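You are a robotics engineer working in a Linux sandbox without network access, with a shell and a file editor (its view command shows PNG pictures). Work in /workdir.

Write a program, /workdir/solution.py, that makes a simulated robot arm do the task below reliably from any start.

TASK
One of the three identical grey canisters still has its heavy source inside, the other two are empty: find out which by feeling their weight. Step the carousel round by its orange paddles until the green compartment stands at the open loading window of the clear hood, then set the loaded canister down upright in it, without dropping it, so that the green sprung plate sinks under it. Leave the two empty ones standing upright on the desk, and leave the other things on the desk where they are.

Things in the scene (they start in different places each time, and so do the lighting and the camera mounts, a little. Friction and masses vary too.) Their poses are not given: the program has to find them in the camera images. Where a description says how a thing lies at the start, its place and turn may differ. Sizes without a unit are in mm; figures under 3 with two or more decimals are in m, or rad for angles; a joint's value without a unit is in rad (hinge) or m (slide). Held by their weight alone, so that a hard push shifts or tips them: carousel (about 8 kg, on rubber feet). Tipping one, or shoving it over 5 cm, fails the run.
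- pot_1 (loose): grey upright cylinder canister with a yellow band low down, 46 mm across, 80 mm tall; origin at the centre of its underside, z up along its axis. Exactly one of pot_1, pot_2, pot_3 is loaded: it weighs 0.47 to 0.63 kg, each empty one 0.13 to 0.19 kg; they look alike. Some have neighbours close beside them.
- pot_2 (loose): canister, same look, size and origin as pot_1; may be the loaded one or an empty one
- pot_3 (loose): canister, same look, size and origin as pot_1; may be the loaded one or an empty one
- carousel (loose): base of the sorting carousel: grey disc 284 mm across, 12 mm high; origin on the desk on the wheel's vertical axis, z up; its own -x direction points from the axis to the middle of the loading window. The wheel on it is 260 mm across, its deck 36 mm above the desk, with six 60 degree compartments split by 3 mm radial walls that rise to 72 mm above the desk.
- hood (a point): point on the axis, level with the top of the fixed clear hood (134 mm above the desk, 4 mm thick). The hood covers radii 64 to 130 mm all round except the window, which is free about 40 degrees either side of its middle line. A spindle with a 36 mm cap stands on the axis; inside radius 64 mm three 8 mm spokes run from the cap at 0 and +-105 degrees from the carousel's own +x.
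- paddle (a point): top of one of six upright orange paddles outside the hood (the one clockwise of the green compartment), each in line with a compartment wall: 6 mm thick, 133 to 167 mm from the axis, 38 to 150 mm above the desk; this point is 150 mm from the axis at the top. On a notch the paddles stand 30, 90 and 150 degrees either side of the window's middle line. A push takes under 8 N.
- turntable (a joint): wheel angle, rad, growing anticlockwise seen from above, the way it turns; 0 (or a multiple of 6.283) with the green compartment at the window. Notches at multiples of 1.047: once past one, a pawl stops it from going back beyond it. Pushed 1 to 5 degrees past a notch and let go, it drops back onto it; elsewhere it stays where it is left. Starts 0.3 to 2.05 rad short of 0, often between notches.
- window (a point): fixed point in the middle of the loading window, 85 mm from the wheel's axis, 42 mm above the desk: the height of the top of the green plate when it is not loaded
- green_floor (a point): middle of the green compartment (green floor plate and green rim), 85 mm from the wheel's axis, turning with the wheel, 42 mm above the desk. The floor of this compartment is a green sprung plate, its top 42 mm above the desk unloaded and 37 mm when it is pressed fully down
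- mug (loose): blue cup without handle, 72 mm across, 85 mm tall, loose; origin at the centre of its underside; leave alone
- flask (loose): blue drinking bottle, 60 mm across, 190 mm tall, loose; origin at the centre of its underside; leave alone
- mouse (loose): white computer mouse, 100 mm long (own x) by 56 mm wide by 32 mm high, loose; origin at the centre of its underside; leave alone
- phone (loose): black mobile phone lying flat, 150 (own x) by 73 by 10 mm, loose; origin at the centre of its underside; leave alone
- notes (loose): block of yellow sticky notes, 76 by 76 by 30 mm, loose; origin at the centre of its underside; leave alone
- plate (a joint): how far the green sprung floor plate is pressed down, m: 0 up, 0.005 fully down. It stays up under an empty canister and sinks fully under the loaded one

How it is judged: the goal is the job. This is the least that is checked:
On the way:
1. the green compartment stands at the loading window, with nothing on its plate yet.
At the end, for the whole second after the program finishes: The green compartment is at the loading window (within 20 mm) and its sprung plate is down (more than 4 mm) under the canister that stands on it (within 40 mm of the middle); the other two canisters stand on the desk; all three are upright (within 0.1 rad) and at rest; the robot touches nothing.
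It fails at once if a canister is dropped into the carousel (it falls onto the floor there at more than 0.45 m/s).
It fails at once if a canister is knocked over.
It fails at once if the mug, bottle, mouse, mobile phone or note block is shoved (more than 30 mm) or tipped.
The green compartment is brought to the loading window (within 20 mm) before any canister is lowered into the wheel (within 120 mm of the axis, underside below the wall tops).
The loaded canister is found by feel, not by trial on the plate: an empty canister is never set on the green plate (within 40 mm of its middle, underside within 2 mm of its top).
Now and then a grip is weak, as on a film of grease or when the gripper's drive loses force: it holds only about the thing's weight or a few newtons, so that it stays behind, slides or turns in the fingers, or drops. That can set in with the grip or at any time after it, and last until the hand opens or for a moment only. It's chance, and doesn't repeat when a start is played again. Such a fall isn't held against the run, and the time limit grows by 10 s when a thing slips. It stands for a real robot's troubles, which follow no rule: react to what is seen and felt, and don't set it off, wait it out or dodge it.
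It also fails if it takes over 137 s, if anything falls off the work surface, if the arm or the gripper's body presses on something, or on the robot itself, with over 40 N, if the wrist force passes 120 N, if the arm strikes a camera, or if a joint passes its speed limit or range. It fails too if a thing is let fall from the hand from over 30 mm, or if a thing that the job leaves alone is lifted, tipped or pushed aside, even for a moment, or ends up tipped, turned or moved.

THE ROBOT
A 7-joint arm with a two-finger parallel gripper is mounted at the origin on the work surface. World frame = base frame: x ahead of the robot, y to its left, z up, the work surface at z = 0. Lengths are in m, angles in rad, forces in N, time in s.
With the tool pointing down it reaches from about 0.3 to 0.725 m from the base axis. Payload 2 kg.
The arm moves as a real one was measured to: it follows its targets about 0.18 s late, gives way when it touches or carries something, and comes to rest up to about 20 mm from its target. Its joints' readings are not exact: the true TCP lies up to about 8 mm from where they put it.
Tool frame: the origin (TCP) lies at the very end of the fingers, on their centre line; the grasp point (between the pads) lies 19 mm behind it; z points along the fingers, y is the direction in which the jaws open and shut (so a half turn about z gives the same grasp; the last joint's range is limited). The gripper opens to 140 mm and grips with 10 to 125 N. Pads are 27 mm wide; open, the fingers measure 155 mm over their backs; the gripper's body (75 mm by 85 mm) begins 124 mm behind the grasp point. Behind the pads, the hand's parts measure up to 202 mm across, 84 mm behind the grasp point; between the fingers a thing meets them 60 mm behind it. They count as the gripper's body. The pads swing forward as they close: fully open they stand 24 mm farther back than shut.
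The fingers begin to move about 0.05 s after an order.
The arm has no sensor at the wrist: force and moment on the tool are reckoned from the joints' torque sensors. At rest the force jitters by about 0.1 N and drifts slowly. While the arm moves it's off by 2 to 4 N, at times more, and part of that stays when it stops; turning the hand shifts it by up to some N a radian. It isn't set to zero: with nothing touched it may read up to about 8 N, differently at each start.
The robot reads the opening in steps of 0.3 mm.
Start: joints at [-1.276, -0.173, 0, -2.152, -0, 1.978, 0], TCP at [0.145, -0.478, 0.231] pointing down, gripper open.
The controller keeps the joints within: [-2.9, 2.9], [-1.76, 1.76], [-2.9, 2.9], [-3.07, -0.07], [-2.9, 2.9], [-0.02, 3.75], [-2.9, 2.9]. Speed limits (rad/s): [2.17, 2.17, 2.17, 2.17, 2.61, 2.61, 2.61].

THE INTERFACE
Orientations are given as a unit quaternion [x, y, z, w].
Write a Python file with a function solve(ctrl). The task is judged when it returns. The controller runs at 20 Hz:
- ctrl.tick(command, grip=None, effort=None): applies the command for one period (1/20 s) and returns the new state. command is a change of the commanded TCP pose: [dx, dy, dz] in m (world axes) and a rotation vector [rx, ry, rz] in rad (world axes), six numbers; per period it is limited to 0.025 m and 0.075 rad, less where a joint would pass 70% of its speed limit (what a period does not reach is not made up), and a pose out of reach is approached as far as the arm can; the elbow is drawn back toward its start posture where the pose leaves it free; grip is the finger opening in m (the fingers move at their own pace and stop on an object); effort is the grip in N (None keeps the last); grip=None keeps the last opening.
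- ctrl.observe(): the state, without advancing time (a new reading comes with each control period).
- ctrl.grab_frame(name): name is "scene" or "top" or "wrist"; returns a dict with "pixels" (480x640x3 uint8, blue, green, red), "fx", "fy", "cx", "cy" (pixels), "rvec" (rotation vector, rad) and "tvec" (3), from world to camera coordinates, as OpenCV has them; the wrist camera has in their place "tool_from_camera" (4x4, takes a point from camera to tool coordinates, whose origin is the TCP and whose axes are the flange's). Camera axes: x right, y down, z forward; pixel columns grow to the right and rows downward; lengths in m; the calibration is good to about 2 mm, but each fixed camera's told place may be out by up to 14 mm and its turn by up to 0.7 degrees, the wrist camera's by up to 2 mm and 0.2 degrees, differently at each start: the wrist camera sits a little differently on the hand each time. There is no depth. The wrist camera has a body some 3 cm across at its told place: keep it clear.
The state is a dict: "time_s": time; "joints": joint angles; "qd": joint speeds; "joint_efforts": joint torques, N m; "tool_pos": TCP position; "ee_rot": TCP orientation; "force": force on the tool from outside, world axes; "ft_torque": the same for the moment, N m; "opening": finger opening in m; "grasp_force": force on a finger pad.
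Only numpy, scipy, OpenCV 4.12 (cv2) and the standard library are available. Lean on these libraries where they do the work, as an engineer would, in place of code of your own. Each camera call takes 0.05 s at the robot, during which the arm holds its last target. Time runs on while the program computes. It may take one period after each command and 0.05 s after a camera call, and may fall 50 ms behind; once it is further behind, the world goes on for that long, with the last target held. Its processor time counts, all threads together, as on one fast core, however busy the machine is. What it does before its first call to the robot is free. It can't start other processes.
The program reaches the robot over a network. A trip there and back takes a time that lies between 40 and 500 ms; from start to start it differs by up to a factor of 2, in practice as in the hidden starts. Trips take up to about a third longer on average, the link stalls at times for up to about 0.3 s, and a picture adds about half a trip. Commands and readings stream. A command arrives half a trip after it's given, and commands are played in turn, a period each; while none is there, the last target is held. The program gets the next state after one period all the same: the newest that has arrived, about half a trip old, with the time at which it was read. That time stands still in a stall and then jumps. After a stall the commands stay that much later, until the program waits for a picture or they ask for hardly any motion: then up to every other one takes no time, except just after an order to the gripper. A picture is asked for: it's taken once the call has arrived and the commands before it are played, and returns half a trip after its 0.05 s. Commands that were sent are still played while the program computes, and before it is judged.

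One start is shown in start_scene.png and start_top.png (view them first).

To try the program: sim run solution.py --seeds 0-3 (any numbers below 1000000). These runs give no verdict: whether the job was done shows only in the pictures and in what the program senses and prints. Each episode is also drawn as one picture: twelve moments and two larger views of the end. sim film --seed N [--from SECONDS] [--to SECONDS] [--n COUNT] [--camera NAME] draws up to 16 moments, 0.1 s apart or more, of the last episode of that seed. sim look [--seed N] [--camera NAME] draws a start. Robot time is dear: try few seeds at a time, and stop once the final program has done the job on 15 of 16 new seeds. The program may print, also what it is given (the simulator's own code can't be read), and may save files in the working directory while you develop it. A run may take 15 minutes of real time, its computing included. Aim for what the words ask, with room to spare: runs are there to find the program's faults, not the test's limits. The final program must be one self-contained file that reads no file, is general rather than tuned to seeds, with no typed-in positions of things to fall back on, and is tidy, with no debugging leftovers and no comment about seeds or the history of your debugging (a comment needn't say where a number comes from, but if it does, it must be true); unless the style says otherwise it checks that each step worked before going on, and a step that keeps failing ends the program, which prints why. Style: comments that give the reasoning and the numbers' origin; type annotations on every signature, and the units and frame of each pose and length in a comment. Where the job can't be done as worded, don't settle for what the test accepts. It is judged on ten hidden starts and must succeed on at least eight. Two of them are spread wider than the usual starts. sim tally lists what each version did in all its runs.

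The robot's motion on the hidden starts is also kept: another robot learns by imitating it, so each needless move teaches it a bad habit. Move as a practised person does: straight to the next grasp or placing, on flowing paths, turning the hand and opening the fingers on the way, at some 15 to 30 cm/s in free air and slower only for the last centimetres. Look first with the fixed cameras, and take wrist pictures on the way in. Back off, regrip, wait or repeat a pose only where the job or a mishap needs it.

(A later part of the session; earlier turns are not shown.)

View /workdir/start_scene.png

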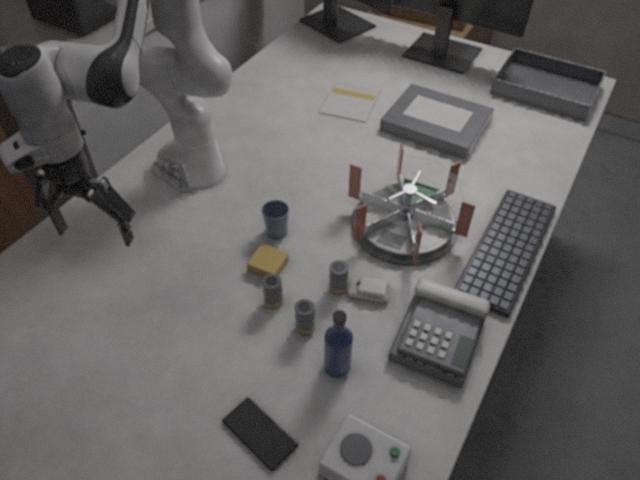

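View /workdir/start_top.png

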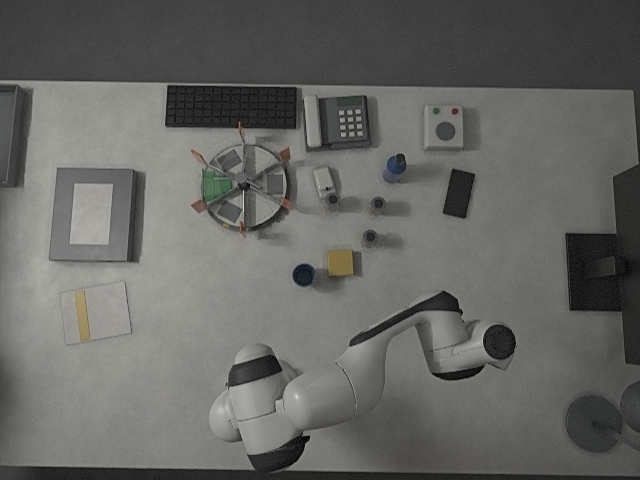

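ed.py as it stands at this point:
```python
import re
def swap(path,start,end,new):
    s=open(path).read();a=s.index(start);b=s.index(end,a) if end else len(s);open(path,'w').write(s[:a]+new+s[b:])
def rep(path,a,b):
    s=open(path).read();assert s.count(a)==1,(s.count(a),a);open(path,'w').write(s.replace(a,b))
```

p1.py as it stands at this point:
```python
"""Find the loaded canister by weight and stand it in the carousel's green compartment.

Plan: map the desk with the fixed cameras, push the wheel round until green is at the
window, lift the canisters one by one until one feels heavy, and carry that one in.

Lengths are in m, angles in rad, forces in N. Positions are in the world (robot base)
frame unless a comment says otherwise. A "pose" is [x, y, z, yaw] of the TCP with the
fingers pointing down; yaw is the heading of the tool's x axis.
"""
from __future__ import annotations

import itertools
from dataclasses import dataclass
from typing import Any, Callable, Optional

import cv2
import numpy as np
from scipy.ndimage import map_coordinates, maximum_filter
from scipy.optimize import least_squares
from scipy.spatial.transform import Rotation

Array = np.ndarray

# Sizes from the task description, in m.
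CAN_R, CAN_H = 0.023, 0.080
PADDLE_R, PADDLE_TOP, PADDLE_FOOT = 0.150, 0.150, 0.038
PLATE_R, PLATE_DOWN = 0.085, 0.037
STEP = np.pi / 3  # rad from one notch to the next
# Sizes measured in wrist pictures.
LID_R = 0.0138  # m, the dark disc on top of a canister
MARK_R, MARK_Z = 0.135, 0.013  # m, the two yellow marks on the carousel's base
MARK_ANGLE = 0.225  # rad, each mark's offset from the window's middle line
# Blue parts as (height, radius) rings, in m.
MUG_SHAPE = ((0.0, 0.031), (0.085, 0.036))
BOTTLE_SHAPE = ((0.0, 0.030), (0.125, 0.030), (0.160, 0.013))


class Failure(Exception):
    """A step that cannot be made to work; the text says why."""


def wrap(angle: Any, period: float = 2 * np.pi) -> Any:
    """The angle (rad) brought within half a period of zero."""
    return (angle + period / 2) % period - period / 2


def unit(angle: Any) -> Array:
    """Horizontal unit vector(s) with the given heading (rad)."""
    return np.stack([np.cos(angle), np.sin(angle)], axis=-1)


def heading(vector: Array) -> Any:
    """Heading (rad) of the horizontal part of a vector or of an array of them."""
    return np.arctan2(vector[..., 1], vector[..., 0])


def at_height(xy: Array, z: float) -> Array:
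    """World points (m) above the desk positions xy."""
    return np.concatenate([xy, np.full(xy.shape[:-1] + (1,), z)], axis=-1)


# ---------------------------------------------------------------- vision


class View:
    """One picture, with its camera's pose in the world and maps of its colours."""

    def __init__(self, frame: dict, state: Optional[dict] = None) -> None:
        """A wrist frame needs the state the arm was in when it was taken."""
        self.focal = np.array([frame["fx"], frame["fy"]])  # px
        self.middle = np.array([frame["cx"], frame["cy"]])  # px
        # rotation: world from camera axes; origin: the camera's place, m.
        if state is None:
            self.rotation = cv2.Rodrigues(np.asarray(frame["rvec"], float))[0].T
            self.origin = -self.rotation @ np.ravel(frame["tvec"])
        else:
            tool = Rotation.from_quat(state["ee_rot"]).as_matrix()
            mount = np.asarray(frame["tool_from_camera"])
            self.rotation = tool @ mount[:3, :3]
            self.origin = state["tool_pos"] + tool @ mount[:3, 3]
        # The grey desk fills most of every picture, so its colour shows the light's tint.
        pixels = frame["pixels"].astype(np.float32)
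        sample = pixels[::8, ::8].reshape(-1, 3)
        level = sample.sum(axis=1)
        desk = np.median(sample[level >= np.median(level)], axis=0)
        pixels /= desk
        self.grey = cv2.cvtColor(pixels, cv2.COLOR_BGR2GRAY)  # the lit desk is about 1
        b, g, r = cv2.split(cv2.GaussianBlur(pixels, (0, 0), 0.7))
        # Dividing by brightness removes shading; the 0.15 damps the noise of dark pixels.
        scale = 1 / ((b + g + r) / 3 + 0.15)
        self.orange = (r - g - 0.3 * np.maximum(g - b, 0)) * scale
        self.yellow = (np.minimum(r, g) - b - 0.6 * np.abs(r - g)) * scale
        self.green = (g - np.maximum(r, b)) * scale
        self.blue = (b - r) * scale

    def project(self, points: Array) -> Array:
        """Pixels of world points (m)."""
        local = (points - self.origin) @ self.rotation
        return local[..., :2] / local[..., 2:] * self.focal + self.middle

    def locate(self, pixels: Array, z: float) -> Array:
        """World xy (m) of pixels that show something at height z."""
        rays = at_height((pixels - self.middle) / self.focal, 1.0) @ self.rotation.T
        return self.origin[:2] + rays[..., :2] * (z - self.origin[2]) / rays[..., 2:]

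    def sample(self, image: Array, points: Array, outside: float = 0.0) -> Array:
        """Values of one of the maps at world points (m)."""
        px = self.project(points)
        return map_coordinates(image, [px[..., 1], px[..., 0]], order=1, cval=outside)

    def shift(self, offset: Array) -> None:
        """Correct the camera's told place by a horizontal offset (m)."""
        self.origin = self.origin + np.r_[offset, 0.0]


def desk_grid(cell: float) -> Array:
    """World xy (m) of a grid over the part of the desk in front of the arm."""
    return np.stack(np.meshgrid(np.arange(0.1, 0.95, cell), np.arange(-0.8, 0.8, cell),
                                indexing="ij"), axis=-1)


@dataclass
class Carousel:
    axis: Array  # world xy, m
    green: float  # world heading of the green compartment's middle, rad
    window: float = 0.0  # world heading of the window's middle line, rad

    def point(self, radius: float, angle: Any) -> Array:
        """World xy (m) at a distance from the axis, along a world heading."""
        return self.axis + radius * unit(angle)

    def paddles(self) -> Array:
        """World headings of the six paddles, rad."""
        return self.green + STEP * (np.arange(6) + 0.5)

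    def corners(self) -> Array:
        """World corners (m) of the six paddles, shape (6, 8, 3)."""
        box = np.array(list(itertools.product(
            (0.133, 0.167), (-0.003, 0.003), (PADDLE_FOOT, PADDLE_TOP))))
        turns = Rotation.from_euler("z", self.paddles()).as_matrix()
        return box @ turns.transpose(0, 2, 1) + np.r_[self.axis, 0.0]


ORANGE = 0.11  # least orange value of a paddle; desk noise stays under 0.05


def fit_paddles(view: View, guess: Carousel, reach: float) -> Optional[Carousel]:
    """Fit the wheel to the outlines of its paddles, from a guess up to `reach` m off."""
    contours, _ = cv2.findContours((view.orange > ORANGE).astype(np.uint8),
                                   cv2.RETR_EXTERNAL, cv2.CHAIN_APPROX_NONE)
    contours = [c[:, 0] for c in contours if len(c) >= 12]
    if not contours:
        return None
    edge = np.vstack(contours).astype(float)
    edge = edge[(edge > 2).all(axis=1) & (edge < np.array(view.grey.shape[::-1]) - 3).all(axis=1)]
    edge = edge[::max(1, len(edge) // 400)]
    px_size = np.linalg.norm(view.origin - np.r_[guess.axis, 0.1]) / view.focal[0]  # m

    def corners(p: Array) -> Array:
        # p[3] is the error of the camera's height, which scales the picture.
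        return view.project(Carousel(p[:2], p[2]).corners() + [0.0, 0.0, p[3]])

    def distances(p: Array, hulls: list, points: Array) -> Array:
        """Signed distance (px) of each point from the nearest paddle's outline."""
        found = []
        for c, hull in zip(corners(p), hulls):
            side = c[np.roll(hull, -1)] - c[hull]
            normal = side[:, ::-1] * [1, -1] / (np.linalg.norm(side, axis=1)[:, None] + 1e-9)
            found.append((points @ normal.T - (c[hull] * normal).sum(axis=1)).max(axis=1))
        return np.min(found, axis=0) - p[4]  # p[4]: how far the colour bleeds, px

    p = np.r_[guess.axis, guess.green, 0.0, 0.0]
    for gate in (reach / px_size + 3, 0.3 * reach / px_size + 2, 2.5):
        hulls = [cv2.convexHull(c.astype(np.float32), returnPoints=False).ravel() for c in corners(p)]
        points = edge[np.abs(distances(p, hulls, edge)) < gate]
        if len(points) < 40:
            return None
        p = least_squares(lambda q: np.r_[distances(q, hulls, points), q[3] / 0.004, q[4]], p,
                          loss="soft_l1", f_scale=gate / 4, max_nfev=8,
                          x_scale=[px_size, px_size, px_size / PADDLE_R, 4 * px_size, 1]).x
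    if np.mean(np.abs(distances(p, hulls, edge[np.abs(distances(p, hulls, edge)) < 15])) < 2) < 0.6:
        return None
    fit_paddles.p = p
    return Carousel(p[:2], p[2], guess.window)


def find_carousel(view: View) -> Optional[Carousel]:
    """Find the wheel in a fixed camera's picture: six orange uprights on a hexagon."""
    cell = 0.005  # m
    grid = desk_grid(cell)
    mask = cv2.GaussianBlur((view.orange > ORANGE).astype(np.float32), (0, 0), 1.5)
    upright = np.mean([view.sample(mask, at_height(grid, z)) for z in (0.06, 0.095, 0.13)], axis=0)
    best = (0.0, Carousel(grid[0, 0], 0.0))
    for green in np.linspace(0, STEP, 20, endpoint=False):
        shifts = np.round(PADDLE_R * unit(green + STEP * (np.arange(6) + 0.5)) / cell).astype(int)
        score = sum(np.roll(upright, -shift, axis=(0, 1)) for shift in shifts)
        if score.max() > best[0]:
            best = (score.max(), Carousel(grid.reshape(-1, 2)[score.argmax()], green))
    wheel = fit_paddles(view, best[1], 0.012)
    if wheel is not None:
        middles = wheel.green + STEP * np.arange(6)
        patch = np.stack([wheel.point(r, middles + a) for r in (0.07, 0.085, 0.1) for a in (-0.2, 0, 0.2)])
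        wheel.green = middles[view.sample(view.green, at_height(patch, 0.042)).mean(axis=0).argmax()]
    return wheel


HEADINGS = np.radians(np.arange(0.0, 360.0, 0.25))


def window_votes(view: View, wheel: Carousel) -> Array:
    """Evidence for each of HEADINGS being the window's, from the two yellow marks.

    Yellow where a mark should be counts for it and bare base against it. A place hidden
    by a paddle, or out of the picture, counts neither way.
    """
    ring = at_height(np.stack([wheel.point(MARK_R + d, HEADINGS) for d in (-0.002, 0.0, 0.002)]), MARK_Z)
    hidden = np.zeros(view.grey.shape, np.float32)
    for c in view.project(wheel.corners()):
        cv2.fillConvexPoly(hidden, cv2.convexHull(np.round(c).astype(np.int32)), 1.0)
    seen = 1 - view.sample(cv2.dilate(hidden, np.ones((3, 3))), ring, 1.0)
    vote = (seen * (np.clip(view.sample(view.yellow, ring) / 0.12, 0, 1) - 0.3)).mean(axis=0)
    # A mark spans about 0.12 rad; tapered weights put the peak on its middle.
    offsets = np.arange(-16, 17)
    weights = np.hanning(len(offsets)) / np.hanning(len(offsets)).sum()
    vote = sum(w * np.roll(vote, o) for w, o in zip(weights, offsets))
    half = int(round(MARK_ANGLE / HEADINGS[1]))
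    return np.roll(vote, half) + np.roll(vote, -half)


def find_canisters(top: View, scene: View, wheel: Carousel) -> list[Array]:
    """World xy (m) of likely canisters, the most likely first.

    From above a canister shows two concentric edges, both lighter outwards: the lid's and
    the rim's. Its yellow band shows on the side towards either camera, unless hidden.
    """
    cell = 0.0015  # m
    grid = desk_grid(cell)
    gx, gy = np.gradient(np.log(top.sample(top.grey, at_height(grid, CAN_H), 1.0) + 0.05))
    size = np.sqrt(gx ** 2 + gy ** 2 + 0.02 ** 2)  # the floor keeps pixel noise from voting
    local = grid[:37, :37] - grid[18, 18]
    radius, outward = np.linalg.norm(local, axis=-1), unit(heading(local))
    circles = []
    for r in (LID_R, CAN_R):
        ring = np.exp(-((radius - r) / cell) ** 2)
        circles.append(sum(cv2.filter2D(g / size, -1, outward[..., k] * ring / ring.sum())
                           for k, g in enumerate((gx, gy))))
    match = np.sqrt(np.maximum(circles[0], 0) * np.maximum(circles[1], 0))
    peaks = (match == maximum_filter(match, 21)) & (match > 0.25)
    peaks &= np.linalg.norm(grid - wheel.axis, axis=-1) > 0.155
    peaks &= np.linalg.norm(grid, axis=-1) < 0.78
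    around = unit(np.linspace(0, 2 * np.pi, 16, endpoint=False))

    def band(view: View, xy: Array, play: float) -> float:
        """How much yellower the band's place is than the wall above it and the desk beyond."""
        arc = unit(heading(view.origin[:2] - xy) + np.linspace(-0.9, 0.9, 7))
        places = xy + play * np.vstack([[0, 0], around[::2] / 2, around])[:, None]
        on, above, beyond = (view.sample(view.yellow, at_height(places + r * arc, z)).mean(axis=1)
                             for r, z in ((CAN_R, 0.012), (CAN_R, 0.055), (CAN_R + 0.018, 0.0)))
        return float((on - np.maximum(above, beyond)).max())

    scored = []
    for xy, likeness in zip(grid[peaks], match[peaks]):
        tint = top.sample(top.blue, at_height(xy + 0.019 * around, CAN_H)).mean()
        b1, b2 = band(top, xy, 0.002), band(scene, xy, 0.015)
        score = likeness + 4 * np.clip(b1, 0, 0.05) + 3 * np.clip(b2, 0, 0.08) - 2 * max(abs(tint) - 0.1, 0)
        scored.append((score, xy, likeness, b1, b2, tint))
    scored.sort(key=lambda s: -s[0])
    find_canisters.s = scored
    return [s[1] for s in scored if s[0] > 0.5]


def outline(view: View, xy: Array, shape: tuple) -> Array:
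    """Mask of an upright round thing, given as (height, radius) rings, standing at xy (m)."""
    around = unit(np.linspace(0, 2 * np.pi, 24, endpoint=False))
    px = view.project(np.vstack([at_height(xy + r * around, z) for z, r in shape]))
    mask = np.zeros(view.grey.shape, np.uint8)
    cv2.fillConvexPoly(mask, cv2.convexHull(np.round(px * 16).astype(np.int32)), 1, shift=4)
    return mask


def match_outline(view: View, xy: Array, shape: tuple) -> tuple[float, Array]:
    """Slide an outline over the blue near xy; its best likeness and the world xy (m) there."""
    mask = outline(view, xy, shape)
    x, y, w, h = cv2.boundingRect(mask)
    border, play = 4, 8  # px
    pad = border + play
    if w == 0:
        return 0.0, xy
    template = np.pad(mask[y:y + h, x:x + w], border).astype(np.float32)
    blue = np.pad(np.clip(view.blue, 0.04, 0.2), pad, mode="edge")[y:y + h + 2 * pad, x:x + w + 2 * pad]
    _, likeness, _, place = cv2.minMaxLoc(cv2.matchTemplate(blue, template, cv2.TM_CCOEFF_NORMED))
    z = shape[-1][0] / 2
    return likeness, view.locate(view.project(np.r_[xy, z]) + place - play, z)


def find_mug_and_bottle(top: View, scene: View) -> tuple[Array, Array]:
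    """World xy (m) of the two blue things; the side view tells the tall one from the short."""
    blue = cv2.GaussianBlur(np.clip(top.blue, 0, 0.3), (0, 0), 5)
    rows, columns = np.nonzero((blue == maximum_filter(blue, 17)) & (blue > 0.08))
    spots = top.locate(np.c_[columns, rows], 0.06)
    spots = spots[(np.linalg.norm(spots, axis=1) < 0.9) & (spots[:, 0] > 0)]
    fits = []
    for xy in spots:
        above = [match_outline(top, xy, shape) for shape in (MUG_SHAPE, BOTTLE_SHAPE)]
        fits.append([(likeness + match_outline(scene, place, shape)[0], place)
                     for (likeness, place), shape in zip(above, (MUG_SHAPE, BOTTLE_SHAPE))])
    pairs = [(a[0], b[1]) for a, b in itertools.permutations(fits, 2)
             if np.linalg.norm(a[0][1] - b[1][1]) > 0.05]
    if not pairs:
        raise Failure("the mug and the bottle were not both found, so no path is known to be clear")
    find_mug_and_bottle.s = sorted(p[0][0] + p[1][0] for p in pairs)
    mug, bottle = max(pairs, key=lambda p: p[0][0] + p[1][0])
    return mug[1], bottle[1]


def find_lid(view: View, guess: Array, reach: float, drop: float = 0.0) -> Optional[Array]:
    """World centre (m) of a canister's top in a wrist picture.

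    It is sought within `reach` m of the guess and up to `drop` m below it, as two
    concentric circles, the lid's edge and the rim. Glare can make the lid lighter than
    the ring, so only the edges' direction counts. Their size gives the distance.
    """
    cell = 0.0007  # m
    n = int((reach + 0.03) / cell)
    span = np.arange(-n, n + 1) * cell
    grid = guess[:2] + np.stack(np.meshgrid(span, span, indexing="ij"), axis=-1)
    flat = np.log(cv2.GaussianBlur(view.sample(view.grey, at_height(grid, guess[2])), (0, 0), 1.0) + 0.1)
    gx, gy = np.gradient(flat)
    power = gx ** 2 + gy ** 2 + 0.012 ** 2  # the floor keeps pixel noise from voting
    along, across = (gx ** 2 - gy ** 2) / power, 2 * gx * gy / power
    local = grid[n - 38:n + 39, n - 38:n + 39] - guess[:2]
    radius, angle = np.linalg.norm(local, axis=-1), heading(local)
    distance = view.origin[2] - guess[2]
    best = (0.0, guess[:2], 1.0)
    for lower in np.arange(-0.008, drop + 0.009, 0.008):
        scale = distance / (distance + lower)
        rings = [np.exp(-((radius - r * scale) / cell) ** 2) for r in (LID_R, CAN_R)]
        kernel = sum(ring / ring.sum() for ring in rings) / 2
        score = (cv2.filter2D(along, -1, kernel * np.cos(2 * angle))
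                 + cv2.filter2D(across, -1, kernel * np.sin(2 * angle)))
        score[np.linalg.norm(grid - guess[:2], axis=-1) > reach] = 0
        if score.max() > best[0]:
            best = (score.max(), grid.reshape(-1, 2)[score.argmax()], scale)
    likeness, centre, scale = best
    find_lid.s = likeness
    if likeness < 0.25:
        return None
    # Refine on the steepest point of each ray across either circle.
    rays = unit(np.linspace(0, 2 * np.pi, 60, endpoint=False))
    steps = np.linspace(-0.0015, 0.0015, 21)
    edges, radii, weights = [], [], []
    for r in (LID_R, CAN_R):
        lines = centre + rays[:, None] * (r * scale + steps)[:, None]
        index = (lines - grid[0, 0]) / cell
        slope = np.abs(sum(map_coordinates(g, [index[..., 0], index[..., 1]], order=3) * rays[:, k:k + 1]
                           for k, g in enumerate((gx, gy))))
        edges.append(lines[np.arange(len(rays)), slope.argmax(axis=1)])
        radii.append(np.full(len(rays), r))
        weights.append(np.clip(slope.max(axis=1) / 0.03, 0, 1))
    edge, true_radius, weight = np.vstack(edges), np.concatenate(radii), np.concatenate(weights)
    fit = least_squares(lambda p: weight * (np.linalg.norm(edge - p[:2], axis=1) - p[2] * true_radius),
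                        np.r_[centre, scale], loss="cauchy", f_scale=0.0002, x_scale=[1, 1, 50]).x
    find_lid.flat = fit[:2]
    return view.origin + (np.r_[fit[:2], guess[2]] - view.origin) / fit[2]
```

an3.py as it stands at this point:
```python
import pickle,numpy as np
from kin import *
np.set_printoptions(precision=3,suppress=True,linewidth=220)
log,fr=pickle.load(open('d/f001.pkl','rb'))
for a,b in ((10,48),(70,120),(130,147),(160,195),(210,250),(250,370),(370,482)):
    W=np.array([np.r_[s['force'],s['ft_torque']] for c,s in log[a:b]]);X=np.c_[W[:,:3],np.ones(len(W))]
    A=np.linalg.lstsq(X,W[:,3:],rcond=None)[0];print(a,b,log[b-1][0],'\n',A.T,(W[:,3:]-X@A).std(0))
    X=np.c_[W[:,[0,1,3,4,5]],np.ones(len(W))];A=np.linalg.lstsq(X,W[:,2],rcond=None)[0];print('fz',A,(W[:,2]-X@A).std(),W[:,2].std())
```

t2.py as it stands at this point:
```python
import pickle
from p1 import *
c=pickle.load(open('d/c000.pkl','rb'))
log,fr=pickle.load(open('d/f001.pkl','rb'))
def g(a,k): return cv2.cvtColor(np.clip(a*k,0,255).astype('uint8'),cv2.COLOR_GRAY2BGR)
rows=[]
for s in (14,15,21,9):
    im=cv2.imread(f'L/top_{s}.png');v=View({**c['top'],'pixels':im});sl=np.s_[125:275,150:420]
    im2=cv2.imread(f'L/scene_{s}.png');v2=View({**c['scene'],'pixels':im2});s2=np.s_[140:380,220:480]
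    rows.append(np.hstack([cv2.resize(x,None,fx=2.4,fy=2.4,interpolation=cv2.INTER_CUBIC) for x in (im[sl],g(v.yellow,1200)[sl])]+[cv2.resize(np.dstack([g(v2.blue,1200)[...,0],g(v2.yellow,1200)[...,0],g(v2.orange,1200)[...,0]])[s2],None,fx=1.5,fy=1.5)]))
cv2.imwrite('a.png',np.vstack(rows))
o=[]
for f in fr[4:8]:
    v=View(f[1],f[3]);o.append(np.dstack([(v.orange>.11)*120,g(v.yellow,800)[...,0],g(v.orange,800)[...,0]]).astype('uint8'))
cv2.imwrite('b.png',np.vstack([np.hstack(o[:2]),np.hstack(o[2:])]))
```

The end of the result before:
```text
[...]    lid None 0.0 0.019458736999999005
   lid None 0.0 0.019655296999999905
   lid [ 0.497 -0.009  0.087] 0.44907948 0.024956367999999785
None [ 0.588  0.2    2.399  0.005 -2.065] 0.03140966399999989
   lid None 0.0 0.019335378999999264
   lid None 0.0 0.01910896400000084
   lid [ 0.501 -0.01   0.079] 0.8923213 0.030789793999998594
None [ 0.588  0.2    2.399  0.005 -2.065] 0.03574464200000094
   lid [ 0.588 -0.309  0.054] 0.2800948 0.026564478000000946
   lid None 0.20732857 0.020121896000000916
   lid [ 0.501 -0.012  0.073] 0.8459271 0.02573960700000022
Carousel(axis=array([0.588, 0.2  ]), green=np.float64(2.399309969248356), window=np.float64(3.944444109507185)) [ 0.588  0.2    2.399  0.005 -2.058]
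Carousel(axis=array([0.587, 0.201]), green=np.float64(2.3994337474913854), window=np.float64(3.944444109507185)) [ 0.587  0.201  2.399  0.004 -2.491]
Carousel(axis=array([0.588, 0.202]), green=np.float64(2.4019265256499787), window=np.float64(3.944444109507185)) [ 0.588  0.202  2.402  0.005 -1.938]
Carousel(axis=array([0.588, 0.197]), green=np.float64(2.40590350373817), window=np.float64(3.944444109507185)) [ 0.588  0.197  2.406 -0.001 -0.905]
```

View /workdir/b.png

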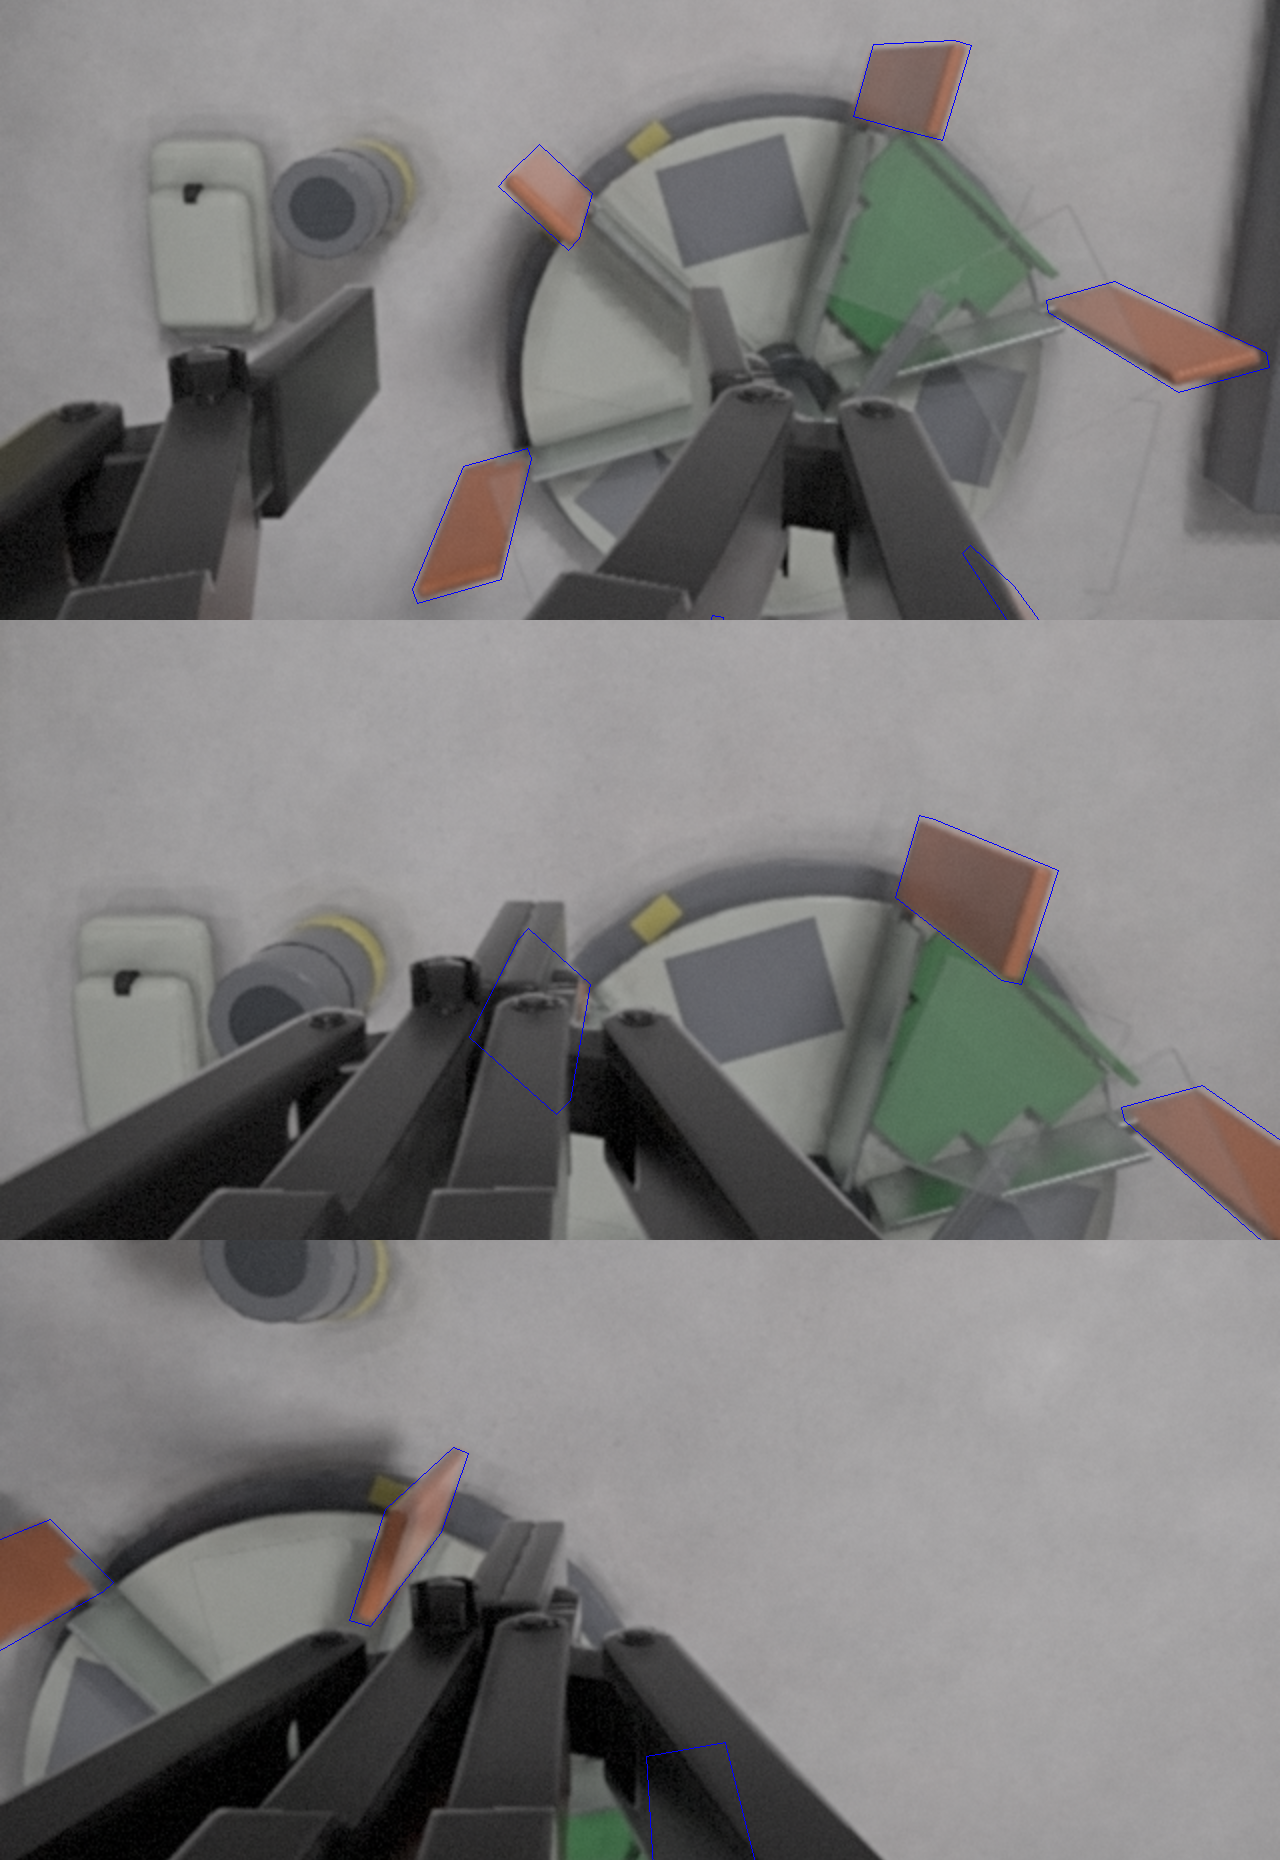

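```bash
cd /workdir; cat > e2.py <<'E'
from ed import *
f='p1.py'
rep(f,'''        """World corners (m) of the six paddles, shape (6, 8, 3)."""
        box = np.array(list(itertools.product(
            (0.133, 0.167), (-0.003, 0.003), (PADDLE_FOOT, PADDLE_TOP))))''','''        """World corners (m) of the six paddles, shape (6, 8, 3), less 1 mm for rounded edges."""
        box = np.array(list(itertools.product(
            (0.134, 0.166), (-0.002, 0.002), (PADDLE_FOOT + 0.001, PADDLE_TOP - 0.001))))''')
swap(f,'def find_carousel','HEADINGS =','''def find_carousel(view: View, guess: Optional[Carousel] = None) -> Optional[Carousel]:
    """Find the wheel as orange uprights on a hexagon; given a guess, only look near that.

    Without a guess the green floor settles which compartment is which. With one, the
    wheel is taken to be less than half a step from it.
    """
    cell = 0.005  # m
    grid = desk_grid(cell)
    mask = cv2.GaussianBlur((view.orange > ORANGE).astype(np.float32), (0, 0), 1.5)
    upright = np.mean([view.sample(mask, at_height(grid, z)) for z in (0.05, 0.08, 0.11, 0.14)], axis=0)
    if guess is None:
        greens, allowed = np.linspace(0, STEP, 20, endpoint=False), 1.0
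    else:
        # The top camera's 14 mm and 0.7 degrees come to under 50 mm on the desk.
        greens, allowed = [guess.green], np.linalg.norm(grid - guess.axis, axis=-1) < 0.055
    best = (0.0, Carousel(grid[0, 0], 0.0))
    for green in greens:
        shifts = np.round(PADDLE_R * unit(green + STEP * (np.arange(6) + 0.5)) / cell).astype(int)
        score = allowed * sum(np.roll(upright, -shift, axis=(0, 1)) for shift in shifts)
        if score.max() > best[0]:
            best = (score.max(), Carousel(grid.reshape(-1, 2)[score.argmax()], green))
    wheel = fit_paddles(view, best[1], 0.012)
    if wheel is not None and guess is None:
        middles = wheel.green + STEP * np.arange(6)
        patch = np.stack([wheel.point(r, middles + a) for r in (0.07, 0.085, 0.1) for a in (-0.2, 0, 0.2)])
        wheel.green = middles[view.sample(view.green, at_height(patch, 0.042)).mean(axis=0).argmax()]
    return wheel


''')
rep(f,'''    seen = 1 - view.sample(cv2''','''    deck = view.project(at_height(wheel.point(0.129, HEADINGS[::20]), 0.036))
    cv2.fillConvexPoly(hidden, np.round(deck).astype(np.int32), 1.0)
    hidden[view.clear_rows:] = 1.0
    seen = 1 - view.sample(cv2''')
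rep(f,"by a paddle, or out","by a paddle, the wheel or the fingers, or out")
rep(f,'''np.ravel(frame["tvec"])
''','''np.ravel(frame["tvec"])
            self.clear_rows = len(frame["pixels"])
''')
rep(f,'''mount[:3, 3]
''','''mount[:3, 3]
            self.clear_rows = 255  # the fingers reach into the picture below this row
''')
E
python3 e2.py; cat > t3.py <<'E'
import pickle
from p1 import *
np.set_printoptions(precision=4,suppress=True,linewidth=220)
log,fr=pickle.load(open('d/f001.pkl','rb'))
top=View(fr[0][1]);w=find_carousel(top)
for f in fr[3:]:
    v=View(f[1],f[3]);x=find_carousel(v,w);print(x,fit_paddles.p)
    if x:
        n,lab,st,ce=cv2.connectedComponentsWithStats((v.yellow>.15).astype('uint8'))
        for i in range(1,n):
            q=v.locate(np.argwhere(lab==i)[:,::-1],.013+fit_paddles.p[3])-x.axis;r=np.linalg.norm(q,axis=1)
            if abs(r.mean()-.137)<.015:print('  mark',len(q),r.min(),r.max(),np.degrees([heading(q).min(),heading(q).max()])%360)
c=pickle.load(open('d/c000.pkl','rb'))
import p1
for s in (1,2,3,4,5,12,14,16,24,25):
    top=View({**c['top'],'pixels':cv2.imread(f'L/top_{s}.png')});w=find_carousel(top)
    W=HEADINGS[window_votes(top,w).argmax()];o=[]
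    for sg in (-1,1):
        a=W+sg*.24+np.linspace(-.13,.13,41);y=np.clip(top.sample(top.yellow,at_height(w.point(.135,a),.013))-.03,0,1);o.append((y@a)/y.sum())
    print(s,(o[1]-o[0])/2,w.green-np.mean(o))
cv2.imwrite('a.png',cv2.resize(cv2.imread('L/top_25.png')[130:270,160:400],None,fx=5,fy=5,interpolation=cv2.INTER_CUBIC))
E
python3 t3.py
```

View /workdir/a.png

```text
Carousel(axis=array([0.5898, 0.1989]), green=np.float64(2.3938486111653727), window=0.0) [ 0.5898  0.1989  2.3938 -0.0053  1.4002]
  mark 262 0.12857767031406606 0.14412756656983394 [232.1509 240.5635]
Carousel(axis=array([0.5882, 0.1999]), green=np.float64(2.3991773734072734), window=0.0) [ 0.5882  0.1999  2.3992  0.0061 -0.5295]
  mark 233 0.12811871735845587 0.14152044618668191 [206.7761 215.5029]
Carousel(axis=array([0.5872, 0.2008]), green=np.float64(2.399743963502593), window=0.0) [ 0.5872  0.2008  2.3997  0.0044 -0.5239]
  mark 357 0.12574752670351463 0.14164043580063912 [206.6641 215.7379]
  mark 1 0.12234674984161738 0.12234674984161738 [150.9339 150.9339]
  mark 1 0.12220061423582691 0.12220061423582691 [149.4252 149.4252]
  mark 4 0.1271707177880563 0.1295480777740724 [135.3591 136.003 ]
  mark 1 0.1223029628638931 0.1223029628638931 [137.6331 137.6331]
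  mark 2 0.12289768462034756 0.12350523167262228 [136.4474 136.7358]
Carousel(axis=array([0.5885, 0.202 ]), green=np.float64(2.4031175793581894), window=0.0) [ 0.5885  0.202   2.4031  0.0042 -0.2217]
  mark 211 0.1292562306438232 0.1430466834893068 [235.6657 241.8576]
Carousel(axis=array([0.588 , 0.1968]), green=np.float64(2.404644906425693), window=0.0) [ 0.588   0.1968  2.4046 -0.0008  0.6456]
  mark 223 0.12754515517987708 0.143151002948372 [208.3888 216.1842]
  mark 218 0.12802593287842393 0.14258032499290285 [232.7919 241.2319]
1 0.2269222483229647 -1.509131414479473
2 0.2263234679197379 -1.039680554994535
3 0.2282369648983491 -1.8969327750950047
4 0.21830355403571833 -1.048470780559871
5 0.2204183339818373 -1.0476374843239031
12 0.21731347664208456 -1.42943611308087
14 0.22218673318172577 -1.1513176130701002
16 0.21747080325277546 -1.0642454542512274
24 0.22263139756479422 -1.0413274062156526
25 0.21904285040225302 -2.129930051099848
```

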